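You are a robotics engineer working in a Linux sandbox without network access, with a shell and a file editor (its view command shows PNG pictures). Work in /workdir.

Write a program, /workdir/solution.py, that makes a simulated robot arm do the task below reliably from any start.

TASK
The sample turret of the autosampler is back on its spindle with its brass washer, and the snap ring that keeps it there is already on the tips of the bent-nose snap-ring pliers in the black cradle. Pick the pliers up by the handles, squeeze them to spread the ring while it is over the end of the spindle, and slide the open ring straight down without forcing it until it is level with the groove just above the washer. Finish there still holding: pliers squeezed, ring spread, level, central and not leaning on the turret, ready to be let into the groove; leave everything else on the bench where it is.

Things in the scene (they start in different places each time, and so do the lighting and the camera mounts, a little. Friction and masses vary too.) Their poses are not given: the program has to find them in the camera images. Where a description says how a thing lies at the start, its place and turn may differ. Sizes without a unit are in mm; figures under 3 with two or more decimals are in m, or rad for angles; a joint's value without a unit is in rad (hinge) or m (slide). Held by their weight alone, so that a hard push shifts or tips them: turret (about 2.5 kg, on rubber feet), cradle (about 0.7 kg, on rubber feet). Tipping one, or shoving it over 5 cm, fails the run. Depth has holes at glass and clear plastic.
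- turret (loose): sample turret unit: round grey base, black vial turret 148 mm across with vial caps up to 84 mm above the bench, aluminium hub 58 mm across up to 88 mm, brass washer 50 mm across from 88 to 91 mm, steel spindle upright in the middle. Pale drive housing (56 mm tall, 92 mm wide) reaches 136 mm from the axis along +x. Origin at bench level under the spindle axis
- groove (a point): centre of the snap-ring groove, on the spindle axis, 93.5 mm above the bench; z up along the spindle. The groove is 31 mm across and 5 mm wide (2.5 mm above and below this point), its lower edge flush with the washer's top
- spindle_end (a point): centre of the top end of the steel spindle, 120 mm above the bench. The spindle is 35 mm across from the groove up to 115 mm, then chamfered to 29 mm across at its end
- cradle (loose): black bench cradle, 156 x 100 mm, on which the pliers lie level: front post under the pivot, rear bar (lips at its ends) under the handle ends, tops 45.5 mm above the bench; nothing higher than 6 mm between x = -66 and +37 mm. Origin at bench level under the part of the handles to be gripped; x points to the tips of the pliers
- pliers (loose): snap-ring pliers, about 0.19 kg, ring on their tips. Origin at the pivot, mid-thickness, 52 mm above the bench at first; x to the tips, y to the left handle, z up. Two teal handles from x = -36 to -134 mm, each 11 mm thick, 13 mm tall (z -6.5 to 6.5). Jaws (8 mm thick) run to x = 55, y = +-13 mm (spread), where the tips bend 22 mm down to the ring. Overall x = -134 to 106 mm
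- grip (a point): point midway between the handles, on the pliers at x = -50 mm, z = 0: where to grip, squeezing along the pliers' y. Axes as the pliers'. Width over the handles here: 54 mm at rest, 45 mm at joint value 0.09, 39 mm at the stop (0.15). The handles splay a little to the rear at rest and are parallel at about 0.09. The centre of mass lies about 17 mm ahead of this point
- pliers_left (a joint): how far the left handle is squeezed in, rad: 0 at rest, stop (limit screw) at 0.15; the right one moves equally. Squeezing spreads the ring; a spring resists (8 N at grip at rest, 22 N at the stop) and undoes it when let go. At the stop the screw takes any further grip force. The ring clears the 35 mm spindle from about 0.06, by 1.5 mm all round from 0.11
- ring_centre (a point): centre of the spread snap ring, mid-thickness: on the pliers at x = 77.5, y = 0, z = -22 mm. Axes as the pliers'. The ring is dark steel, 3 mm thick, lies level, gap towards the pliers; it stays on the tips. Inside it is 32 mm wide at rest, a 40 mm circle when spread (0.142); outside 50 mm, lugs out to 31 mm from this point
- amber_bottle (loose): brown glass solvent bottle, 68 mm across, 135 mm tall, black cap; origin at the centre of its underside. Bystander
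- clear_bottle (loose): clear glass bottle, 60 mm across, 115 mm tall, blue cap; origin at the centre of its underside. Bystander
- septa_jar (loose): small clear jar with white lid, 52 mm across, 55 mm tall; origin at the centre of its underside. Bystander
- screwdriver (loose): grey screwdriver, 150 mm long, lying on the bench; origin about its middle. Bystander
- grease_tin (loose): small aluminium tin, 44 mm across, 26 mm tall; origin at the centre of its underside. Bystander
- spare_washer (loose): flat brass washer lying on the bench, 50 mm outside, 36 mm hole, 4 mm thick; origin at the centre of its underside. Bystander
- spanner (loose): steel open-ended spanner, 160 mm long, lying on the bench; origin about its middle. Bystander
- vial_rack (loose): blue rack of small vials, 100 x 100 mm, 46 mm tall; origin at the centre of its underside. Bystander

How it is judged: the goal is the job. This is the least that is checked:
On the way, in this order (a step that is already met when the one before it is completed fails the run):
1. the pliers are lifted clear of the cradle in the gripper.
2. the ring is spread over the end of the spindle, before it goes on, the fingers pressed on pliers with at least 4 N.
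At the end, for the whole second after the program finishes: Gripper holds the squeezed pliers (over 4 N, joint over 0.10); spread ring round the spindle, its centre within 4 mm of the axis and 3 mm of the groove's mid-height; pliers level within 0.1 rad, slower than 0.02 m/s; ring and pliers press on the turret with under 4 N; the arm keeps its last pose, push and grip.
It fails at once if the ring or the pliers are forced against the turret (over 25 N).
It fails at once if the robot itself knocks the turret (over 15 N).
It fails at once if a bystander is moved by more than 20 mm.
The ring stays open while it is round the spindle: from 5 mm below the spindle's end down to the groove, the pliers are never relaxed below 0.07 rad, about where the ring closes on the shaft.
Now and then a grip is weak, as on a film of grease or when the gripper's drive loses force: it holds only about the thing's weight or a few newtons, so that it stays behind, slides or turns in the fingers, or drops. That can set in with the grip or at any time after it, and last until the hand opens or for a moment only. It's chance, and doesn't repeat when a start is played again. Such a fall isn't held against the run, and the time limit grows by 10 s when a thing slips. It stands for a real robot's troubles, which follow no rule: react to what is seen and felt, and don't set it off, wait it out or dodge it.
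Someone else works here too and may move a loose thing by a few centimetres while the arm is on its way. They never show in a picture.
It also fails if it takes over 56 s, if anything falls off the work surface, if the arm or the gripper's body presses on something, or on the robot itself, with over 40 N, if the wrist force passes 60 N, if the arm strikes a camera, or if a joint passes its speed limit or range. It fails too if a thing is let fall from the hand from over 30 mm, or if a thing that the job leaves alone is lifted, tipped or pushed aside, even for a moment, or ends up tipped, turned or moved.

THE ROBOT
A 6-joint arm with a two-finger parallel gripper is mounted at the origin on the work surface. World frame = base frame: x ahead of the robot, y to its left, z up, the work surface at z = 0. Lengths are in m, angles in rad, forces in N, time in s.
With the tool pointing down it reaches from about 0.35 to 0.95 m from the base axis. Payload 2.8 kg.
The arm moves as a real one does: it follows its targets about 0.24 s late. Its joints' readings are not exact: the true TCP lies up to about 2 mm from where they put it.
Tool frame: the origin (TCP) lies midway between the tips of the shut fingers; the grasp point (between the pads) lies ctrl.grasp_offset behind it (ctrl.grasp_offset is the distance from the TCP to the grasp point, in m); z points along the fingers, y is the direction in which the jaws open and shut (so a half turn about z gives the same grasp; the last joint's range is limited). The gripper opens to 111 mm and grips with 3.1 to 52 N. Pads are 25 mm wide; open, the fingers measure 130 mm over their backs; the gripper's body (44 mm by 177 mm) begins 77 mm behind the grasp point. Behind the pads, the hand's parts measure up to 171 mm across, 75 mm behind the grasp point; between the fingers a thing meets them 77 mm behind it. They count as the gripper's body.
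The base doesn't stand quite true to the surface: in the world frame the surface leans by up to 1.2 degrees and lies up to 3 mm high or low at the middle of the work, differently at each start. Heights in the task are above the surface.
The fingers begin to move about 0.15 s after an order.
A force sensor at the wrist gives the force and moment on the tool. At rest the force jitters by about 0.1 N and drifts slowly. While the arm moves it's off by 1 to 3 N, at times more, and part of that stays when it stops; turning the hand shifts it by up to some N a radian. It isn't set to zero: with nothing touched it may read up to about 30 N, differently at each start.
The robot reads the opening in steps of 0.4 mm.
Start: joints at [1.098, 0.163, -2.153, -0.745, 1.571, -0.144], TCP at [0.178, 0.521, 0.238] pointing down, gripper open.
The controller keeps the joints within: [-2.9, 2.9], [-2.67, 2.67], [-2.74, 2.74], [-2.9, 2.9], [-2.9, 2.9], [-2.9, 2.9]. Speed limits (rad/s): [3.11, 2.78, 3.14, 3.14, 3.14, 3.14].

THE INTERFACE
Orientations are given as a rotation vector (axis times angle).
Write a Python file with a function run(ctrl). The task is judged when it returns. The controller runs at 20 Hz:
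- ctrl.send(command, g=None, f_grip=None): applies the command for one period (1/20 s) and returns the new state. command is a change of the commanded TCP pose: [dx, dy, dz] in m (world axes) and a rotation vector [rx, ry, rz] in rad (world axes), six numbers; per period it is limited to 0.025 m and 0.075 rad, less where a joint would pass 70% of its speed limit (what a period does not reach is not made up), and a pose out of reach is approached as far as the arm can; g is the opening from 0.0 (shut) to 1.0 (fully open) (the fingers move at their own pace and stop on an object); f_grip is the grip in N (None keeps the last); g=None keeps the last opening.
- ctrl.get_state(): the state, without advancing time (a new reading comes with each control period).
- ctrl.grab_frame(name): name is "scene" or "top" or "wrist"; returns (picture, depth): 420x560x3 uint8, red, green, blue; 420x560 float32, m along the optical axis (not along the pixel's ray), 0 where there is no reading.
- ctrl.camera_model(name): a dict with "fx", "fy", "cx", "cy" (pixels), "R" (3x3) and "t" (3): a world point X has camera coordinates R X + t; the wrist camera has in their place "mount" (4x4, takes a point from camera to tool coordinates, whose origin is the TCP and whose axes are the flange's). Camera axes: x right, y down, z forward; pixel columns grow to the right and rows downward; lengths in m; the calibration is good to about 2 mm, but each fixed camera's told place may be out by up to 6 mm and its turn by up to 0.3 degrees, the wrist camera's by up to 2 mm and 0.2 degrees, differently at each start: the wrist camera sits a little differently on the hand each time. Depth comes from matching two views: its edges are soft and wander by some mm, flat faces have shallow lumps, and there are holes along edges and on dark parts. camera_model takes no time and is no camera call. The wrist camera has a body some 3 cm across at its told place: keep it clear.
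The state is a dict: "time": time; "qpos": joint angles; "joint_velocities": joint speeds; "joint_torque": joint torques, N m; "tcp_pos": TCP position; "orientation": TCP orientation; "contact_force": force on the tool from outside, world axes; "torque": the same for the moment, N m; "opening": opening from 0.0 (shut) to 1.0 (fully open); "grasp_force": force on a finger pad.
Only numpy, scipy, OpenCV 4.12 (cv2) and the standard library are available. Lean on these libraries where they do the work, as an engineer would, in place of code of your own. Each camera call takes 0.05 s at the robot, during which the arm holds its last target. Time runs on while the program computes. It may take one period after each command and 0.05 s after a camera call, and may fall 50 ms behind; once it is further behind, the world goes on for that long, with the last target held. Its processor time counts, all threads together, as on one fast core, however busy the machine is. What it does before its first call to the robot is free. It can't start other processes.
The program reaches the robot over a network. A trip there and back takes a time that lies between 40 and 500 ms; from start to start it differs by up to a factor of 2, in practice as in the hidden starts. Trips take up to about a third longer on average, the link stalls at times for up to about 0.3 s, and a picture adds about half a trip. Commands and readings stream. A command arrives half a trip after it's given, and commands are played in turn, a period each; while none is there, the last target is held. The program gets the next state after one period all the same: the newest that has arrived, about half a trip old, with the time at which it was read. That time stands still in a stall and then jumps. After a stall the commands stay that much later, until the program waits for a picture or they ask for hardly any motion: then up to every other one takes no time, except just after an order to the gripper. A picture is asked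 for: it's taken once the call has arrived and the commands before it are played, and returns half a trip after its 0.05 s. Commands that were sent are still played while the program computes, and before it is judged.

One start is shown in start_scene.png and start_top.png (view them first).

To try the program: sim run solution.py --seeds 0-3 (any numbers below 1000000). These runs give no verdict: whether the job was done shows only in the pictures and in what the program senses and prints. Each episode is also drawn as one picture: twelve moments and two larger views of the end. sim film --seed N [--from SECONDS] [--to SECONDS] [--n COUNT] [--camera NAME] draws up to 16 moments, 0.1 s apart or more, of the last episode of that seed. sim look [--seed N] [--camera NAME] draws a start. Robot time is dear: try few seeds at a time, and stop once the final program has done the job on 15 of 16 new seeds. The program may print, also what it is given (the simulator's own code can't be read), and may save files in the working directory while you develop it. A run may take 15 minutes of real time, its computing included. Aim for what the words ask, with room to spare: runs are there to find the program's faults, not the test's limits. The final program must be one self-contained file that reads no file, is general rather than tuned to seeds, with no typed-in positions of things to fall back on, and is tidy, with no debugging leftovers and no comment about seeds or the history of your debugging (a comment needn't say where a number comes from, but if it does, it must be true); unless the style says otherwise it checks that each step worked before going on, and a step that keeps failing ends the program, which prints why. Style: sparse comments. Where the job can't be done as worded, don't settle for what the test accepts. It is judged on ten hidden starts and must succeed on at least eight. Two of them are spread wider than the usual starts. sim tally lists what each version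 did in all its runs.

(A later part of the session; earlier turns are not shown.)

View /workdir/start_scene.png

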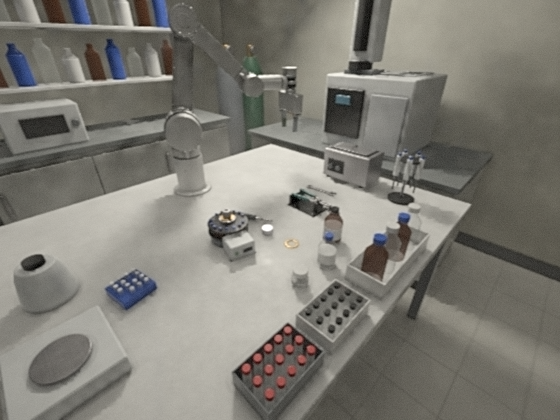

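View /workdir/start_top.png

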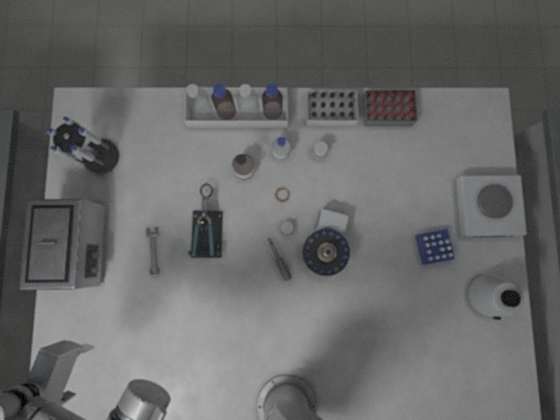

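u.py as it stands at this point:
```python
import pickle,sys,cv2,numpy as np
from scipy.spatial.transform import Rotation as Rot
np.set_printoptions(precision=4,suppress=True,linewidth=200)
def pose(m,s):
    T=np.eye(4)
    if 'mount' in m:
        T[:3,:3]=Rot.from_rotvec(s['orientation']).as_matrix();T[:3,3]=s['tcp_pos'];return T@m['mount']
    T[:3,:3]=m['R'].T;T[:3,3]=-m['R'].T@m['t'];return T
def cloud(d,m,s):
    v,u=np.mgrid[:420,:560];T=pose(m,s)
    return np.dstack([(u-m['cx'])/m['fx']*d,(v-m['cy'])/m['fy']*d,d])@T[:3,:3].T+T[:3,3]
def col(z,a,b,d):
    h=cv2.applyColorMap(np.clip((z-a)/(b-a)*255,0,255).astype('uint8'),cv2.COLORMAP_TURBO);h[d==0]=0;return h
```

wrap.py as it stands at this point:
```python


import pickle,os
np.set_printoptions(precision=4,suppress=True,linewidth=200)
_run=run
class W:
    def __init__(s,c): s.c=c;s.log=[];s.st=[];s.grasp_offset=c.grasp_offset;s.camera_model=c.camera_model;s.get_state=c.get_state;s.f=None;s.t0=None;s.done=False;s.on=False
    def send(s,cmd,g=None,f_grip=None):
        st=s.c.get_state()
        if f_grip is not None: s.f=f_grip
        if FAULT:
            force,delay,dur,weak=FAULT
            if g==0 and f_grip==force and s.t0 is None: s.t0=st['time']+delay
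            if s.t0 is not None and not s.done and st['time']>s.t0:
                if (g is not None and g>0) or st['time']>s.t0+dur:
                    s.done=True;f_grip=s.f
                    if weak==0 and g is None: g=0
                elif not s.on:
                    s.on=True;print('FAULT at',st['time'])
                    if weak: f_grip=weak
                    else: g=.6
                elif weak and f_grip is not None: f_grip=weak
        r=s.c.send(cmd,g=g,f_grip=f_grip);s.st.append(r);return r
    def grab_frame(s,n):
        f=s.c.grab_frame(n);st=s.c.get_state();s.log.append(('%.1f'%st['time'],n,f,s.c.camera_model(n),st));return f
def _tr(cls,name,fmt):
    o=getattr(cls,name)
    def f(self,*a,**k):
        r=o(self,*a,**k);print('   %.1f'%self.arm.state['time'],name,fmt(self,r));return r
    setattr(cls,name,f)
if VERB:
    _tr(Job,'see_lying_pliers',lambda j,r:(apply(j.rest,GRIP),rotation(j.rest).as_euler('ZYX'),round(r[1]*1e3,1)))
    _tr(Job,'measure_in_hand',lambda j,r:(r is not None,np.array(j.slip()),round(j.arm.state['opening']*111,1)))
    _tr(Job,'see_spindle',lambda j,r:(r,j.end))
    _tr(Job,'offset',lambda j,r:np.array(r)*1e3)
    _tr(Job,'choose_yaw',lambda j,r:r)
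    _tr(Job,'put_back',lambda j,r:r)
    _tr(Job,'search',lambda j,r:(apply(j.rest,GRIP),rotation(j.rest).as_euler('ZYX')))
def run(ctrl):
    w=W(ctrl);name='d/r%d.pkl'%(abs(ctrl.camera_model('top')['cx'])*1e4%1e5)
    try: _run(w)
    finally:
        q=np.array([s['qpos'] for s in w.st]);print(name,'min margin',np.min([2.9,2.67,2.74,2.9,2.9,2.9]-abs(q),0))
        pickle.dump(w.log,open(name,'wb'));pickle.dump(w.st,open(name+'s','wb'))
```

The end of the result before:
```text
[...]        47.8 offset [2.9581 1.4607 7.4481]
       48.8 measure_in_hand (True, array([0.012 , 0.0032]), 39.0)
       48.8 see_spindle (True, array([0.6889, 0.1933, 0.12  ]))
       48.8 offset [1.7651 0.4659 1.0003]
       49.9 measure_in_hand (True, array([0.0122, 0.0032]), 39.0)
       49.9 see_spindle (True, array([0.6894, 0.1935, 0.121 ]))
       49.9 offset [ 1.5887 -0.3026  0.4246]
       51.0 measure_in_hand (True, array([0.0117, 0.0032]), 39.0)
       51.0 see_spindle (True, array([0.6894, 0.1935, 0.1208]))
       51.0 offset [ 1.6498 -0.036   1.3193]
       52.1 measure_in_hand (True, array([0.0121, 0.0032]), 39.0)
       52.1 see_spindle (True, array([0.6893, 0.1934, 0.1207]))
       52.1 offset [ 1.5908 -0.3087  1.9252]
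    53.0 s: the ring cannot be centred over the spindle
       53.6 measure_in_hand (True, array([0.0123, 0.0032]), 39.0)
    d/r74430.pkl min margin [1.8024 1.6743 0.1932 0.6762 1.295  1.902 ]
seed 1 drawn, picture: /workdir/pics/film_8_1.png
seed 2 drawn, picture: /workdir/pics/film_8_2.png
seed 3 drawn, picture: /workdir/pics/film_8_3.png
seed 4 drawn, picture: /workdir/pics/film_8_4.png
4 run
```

```bash
cd /workdir; sed -i "s/abs(ctrl.camera_model('top')\['cx'\])\*1e4%1e5/abs(ctrl.camera_model('top')['t'][1])*1e7%1e5/" wrap.py; python3 -c "
from u import *
S=pickle.load(open('d/r74430.pkls','rb'))
p0=None
for s in S:
    if 18.9<s['time']<23.4:
        if p0 is None:p0=s['tcp_pos'];q0=s['qpos']
        print(round(s['time'],2),np.round((s['tcp_pos']-p0)*1e3,2),np.round((s['qpos']-q0)*1e3,1),np.round(s['joint_velocities']*1e3,0))
"
```

```text
19.18 [0. 0. 0.] [0. 0. 0. 0. 0. 0.] [-1. -1. -0. -8.  1. -2.]
19.23 [-0.05 -0.14  0.02] [-0.2  0.   0.  -0.1  0.  -0. ] [-13.   0.   0.  -2.  -0.  -1.]
19.27 [-0.27 -0.49  0.02] [-1.   0.   0.  -0.1  0.  -0.1] [-15.   0.  -0.  -0.   0.  -1.]
19.32 [-0.49 -0.82  0.01] [-1.7  0.   0.  -0.1  0.  -0.1] [-13.  -0.  -1.   0.   1.  -1.]
19.38 [-0.66 -1.1   0.01] [-2.2  0.   0.  -0.1  0.  -0.1] [-10.  -0.   1.   1.   0.  -1.]
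19.42 [-0.76 -1.25  0.01] [-2.5  0.   0.  -0.1 -0.  -0.1] [-7.  0.  0. -0.  0. -0.]
19.47 [-0.84 -1.37  0.01] [-2.8  0.   0.  -0.1  0.  -0.2] [-4.  0.  0.  0. -0. -2.]
19.52 [-0.93 -1.52 -0.  ] [-3.1  0.   0.  -0.1  0.  -0.3] [-5.  1.  1. -1. -1. -4.]
19.56 [-0.98 -1.6  -0.  ] [-3.2  0.   0.  -0.1  0.  -0.5] [-6.  0. -1. -0. -0. -7.]
19.62 [-1.13 -1.84 -0.  ] [-3.7  0.   0.  -0.1 -0.  -1. ] [-9.  1.  1. -1.  0. -9.]
19.68 [-1.32 -2.15  0.  ] [-4.4  0.   0.  -0.1  0.  -1.7] [-11.   0.   0.  -1.  -0. -11.]
19.73 [-1.47 -2.39  0.01] [-4.8  0.   0.  -0.1  0.  -2.2] [-11.  -0.  -0.  -1.  -0. -10.]
19.77 [-1.6  -2.6   0.01] [-5.3  0.   0.  -0.1  0.  -2.6] [-10.  -0.   1.  -0.  -1.  -9.]
19.82 [-1.74 -2.84  0.02] [-5.7  0.   0.  -0.1  0.  -3. ] [-7.  1.  0.  0.  1. -7.]
19.88 [-1.83 -2.95  0.01] [-6.   0.  -0.  -0.1  0.  -3.3] [-4. -0. -1. -1.  0. -4.]
19.93 [-1.87 -3.03  0.02] [-6.2  0.   0.  -0.1  0.1 -3.5] [-2. -0. -1. -1. -0. -3.]
20.32 [-2.28 -2.78 -0.21] [-6.4 -0.6  0.   2.7  0.  -3.9] [ -0. -13.   0.   4.  -0.   0.]
20.36 [-2.25 -2.81  0.04] [-6.4 -1.2  0.   2.9  0.  -3.9] [  0. -13.  -0.   5.   0.  -1.]
20.42 [-2.22 -2.86  0.34] [-6.4 -1.8  0.   3.1  0.  -3.9] [-0. -8.  1.  6. -0. -0.]
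20.47 [-2.22 -2.86  0.47] [-6.4 -2.1  0.   3.3  0.  -3.9] [ 0. -4. -0.  4.  1.  0.]
20.52 [-2.25 -2.83  0.47] [-6.4 -2.2  0.   3.5 -0.  -3.9] [ 0. -1.  0.  3.  0. -0.]
20.57 [-2.26 -2.78  0.45] [-6.4 -2.2  0.   3.7  0.  -3.9] [ 0.  0.  0.  3. -0.  0.]
20.62 [-2.29 -2.78  0.41] [-6.4 -2.2  0.   3.9  0.  -3.9] [-0.  0. -0.  3. -0. -1.]
20.67 [-2.3  -2.74  0.38] [-6.4 -2.2  0.   4.   0.  -3.9] [-1.  0.  0.  3. -0.  1.]
20.72 [-2.35 -2.72  0.33] [-6.4 -2.2  0.   4.3  0.  -3.9] [-1.  0. -0.  6. -0. -0.]
20.77 [-2.41 -2.65  0.24] [-6.4 -2.2  0.   4.6  0.  -3.9] [ 0.  1.  4. 12. -1. -1.]
20.82 [-2.17 -2.92  0.45] [-6.4 -2.2  1.   5.3  0.  -3.9] [-1. -1. 18.  8.  1.  0.]
20.87 [-1.94 -3.15  0.68] [-6.4 -2.3  1.7  5.5  0.  -3.9] [-0. -0. 14.  7. -1.  0.]
20.92 [-1.84 -3.26  0.76] [-6.4 -2.2  2.1  5.9  0.  -3.9] [ 0.  0.  6.  7. -1.  1.]
20.97 [-1.84 -3.29  0.8 ] [-6.4 -2.4  2.3  6.4  0.  -3.9] [ 0. -8.  2.  9.  1. -0.]
21.01 [-1.81 -3.31  0.98] [-6.4 -2.7  2.3  6.6  0.  -3. ] [  0. -10.   2.   4.   0.  26.]
21.07 [-1.72 -3.43  1.39] [-6.4 -3.5  2.5  6.8  0.  -2.4] [-0. -9.  2.  1. -0.  8.]
21.46 [-1.64 -3.52  1.62] [-6.4 -3.8  2.7  7.1  0.  -0.9] [-0.  0.  1. -0.  0.  2.]
21.52 [-1.64 -3.51  1.63] [-6.4 -3.9  2.7  7.2  0.  -0.8] [ 2.  0.  0.  1. -2.  1.]
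21.57 [-1.46 -3.24  1.61] [-5.9 -3.8  2.8  7.1  0.  -0.8] [15. -0.  0.  0.  1.  1.]
21.61 [-1.26 -2.94  1.62] [-5.2 -3.8  2.8  7.1  0.  -0.8] [14.  0. -0.  0. -1.  0.]
21.67 [-1.03 -2.56  1.63] [-4.5 -3.8  2.8  7.1  0.  -0.8] [12. -0. -0. -0. -0.  0.]
21.69 [-0.95 -2.44  1.64] [-4.2 -3.9  2.8  7.1  0.  -0.7] [ 9.  1.  1. -1.  0.  1.]
21.77 [-0.79 -2.18  1.63] [-3.7 -3.9  2.7  7.2  0.  -0.7] [ 6. -0.  0. -2. -1.  3.]
21.82 [-0.69 -2.04  1.63] [-3.4 -3.8  2.8  7.1  0.  -0.5] [ 6. -0.  0. -0. -0.  5.]
21.88 [-0.57 -1.81  1.63] [-3.  -3.9  2.7  7.1  0.  -0.1] [ 8.  0.  0.  1. -1.  7.]
21.92 [-0.47 -1.65  1.61] [-2.6 -3.8  2.8  7.2 -0.   0.2] [ 9. -0. -0. -1.  0. 10.]
21.97 [-0.29 -1.39  1.64] [-2.1 -3.9  2.8  7.1  0.   0.7] [11. -0. -0. -0. -0. 10.]
22.02 [-0.1  -1.1   1.64] [-1.5 -3.8  2.8  7.1  0.   1.3] [10.  0.  0. -1.  0.  8.]
22.07 [ 0.02 -0.88  1.62] [-1.1 -3.8  2.8  7.2  0.   1.6] [10. -0. -1.  1.  0.  7.]
22.12 [ 0.16 -0.68  1.63] [-0.6 -3.8  2.8  7.1  0.   2. ] [ 6.  1. -1. -0. -1.  5.]
22.16 [ 0.21 -0.59  1.63] [-0.5 -3.8  2.8  7.1  0.   2.2] [ 5.  0. -0.  1. -0.  5.]
22.21 [ 0.23 -0.53  1.61] [-0.3 -3.8  2.7  7.1  0.   2.4] [ 2. -1.  1. -1. -0.  4.]
22.61 [ 0.92 -0.81  2.32] [-0.1 -3.7  2.8  3.9  0.8  2.7] [ 1.  9. -1. -6. -0.  0.]
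22.67 [ 0.88 -0.78  1.98] [-0.1 -3.   2.7  3.5  0.8  2.7] [-0. 14.  0. -4.  0. -0.]
22.71 [ 0.85 -0.75  1.67] [-0.1 -2.3  2.8  3.4  0.8  2.8] [ 0. 15.  0. -4. -0.  0.]
22.77 [ 0.8  -0.67  1.26] [-0.1 -1.5  2.8  3.2  0.9  2.7] [-0.  9.  0. -2.  0.  0.]
22.8 [ 0.78 -0.68  1.17] [-0.1 -1.3  2.8  3.1  0.8  2.8] [ 0.  7.  1. -3.  0.  0.]
22.86 [ 0.69 -0.57  0.98] [-0.1 -1.1  2.5  2.8  0.8  2.8] [ -0.   4. -18.  -5.   1.  -0.]
22.92 [ 0.33 -0.15  0.56] [-0.1 -1.   1.5  2.8  0.8  2.8] [ -1.   1. -16.  -1.   0.   0.]
22.97 [0.12 0.06 0.33] [-0.1 -0.9  0.9  2.8  0.8  2.8] [-0.  1. -7. -1.  0.  0.]
23.0 [0.05 0.14 0.22] [-0.1 -0.9  0.7  2.8  0.8  2.8] [ 0.  3. -2.  1. -0.  0.]
23.07 [-0.01  0.22  0.03] [-0.1 -0.6  0.6  2.8  0.8  2.8] [-1.  6. -0. -0.  1. -0.]
23.12 [-0.06  0.26 -0.16] [-0.1 -0.3  0.6  2.8  0.8  2.7] [-0.  8. -0. -0.  0.  0.]
23.17 [-0.11  0.33 -0.42] [-0.1  0.2  0.6  2.8  0.9  2.7] [ 0.  9. -1.  1.  0. -0.]
23.22 [-0.17  0.4  -0.68] [-0.1  0.6  0.6  2.8  0.8  2.8] [-0.  7. -0.  0.  0.  0.]
23.27 [-0.2   0.42 -0.82] [-0.1  0.9  0.5  2.8  0.8  2.5] [ -0.   5.  -1.   1.   0. -26.]
23.32 [-0.24  0.47 -0.98] [-0.1  1.1  0.5  2.8  0.8  1.5] [-0.  3.  0. -1. -0. -6.]
23.36 [-0.25  0.45 -1.02] [-0.1  1.2  0.6  2.8  0.8  1.2] [ -0.   2.  -0.   0.   0. -10.]
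```

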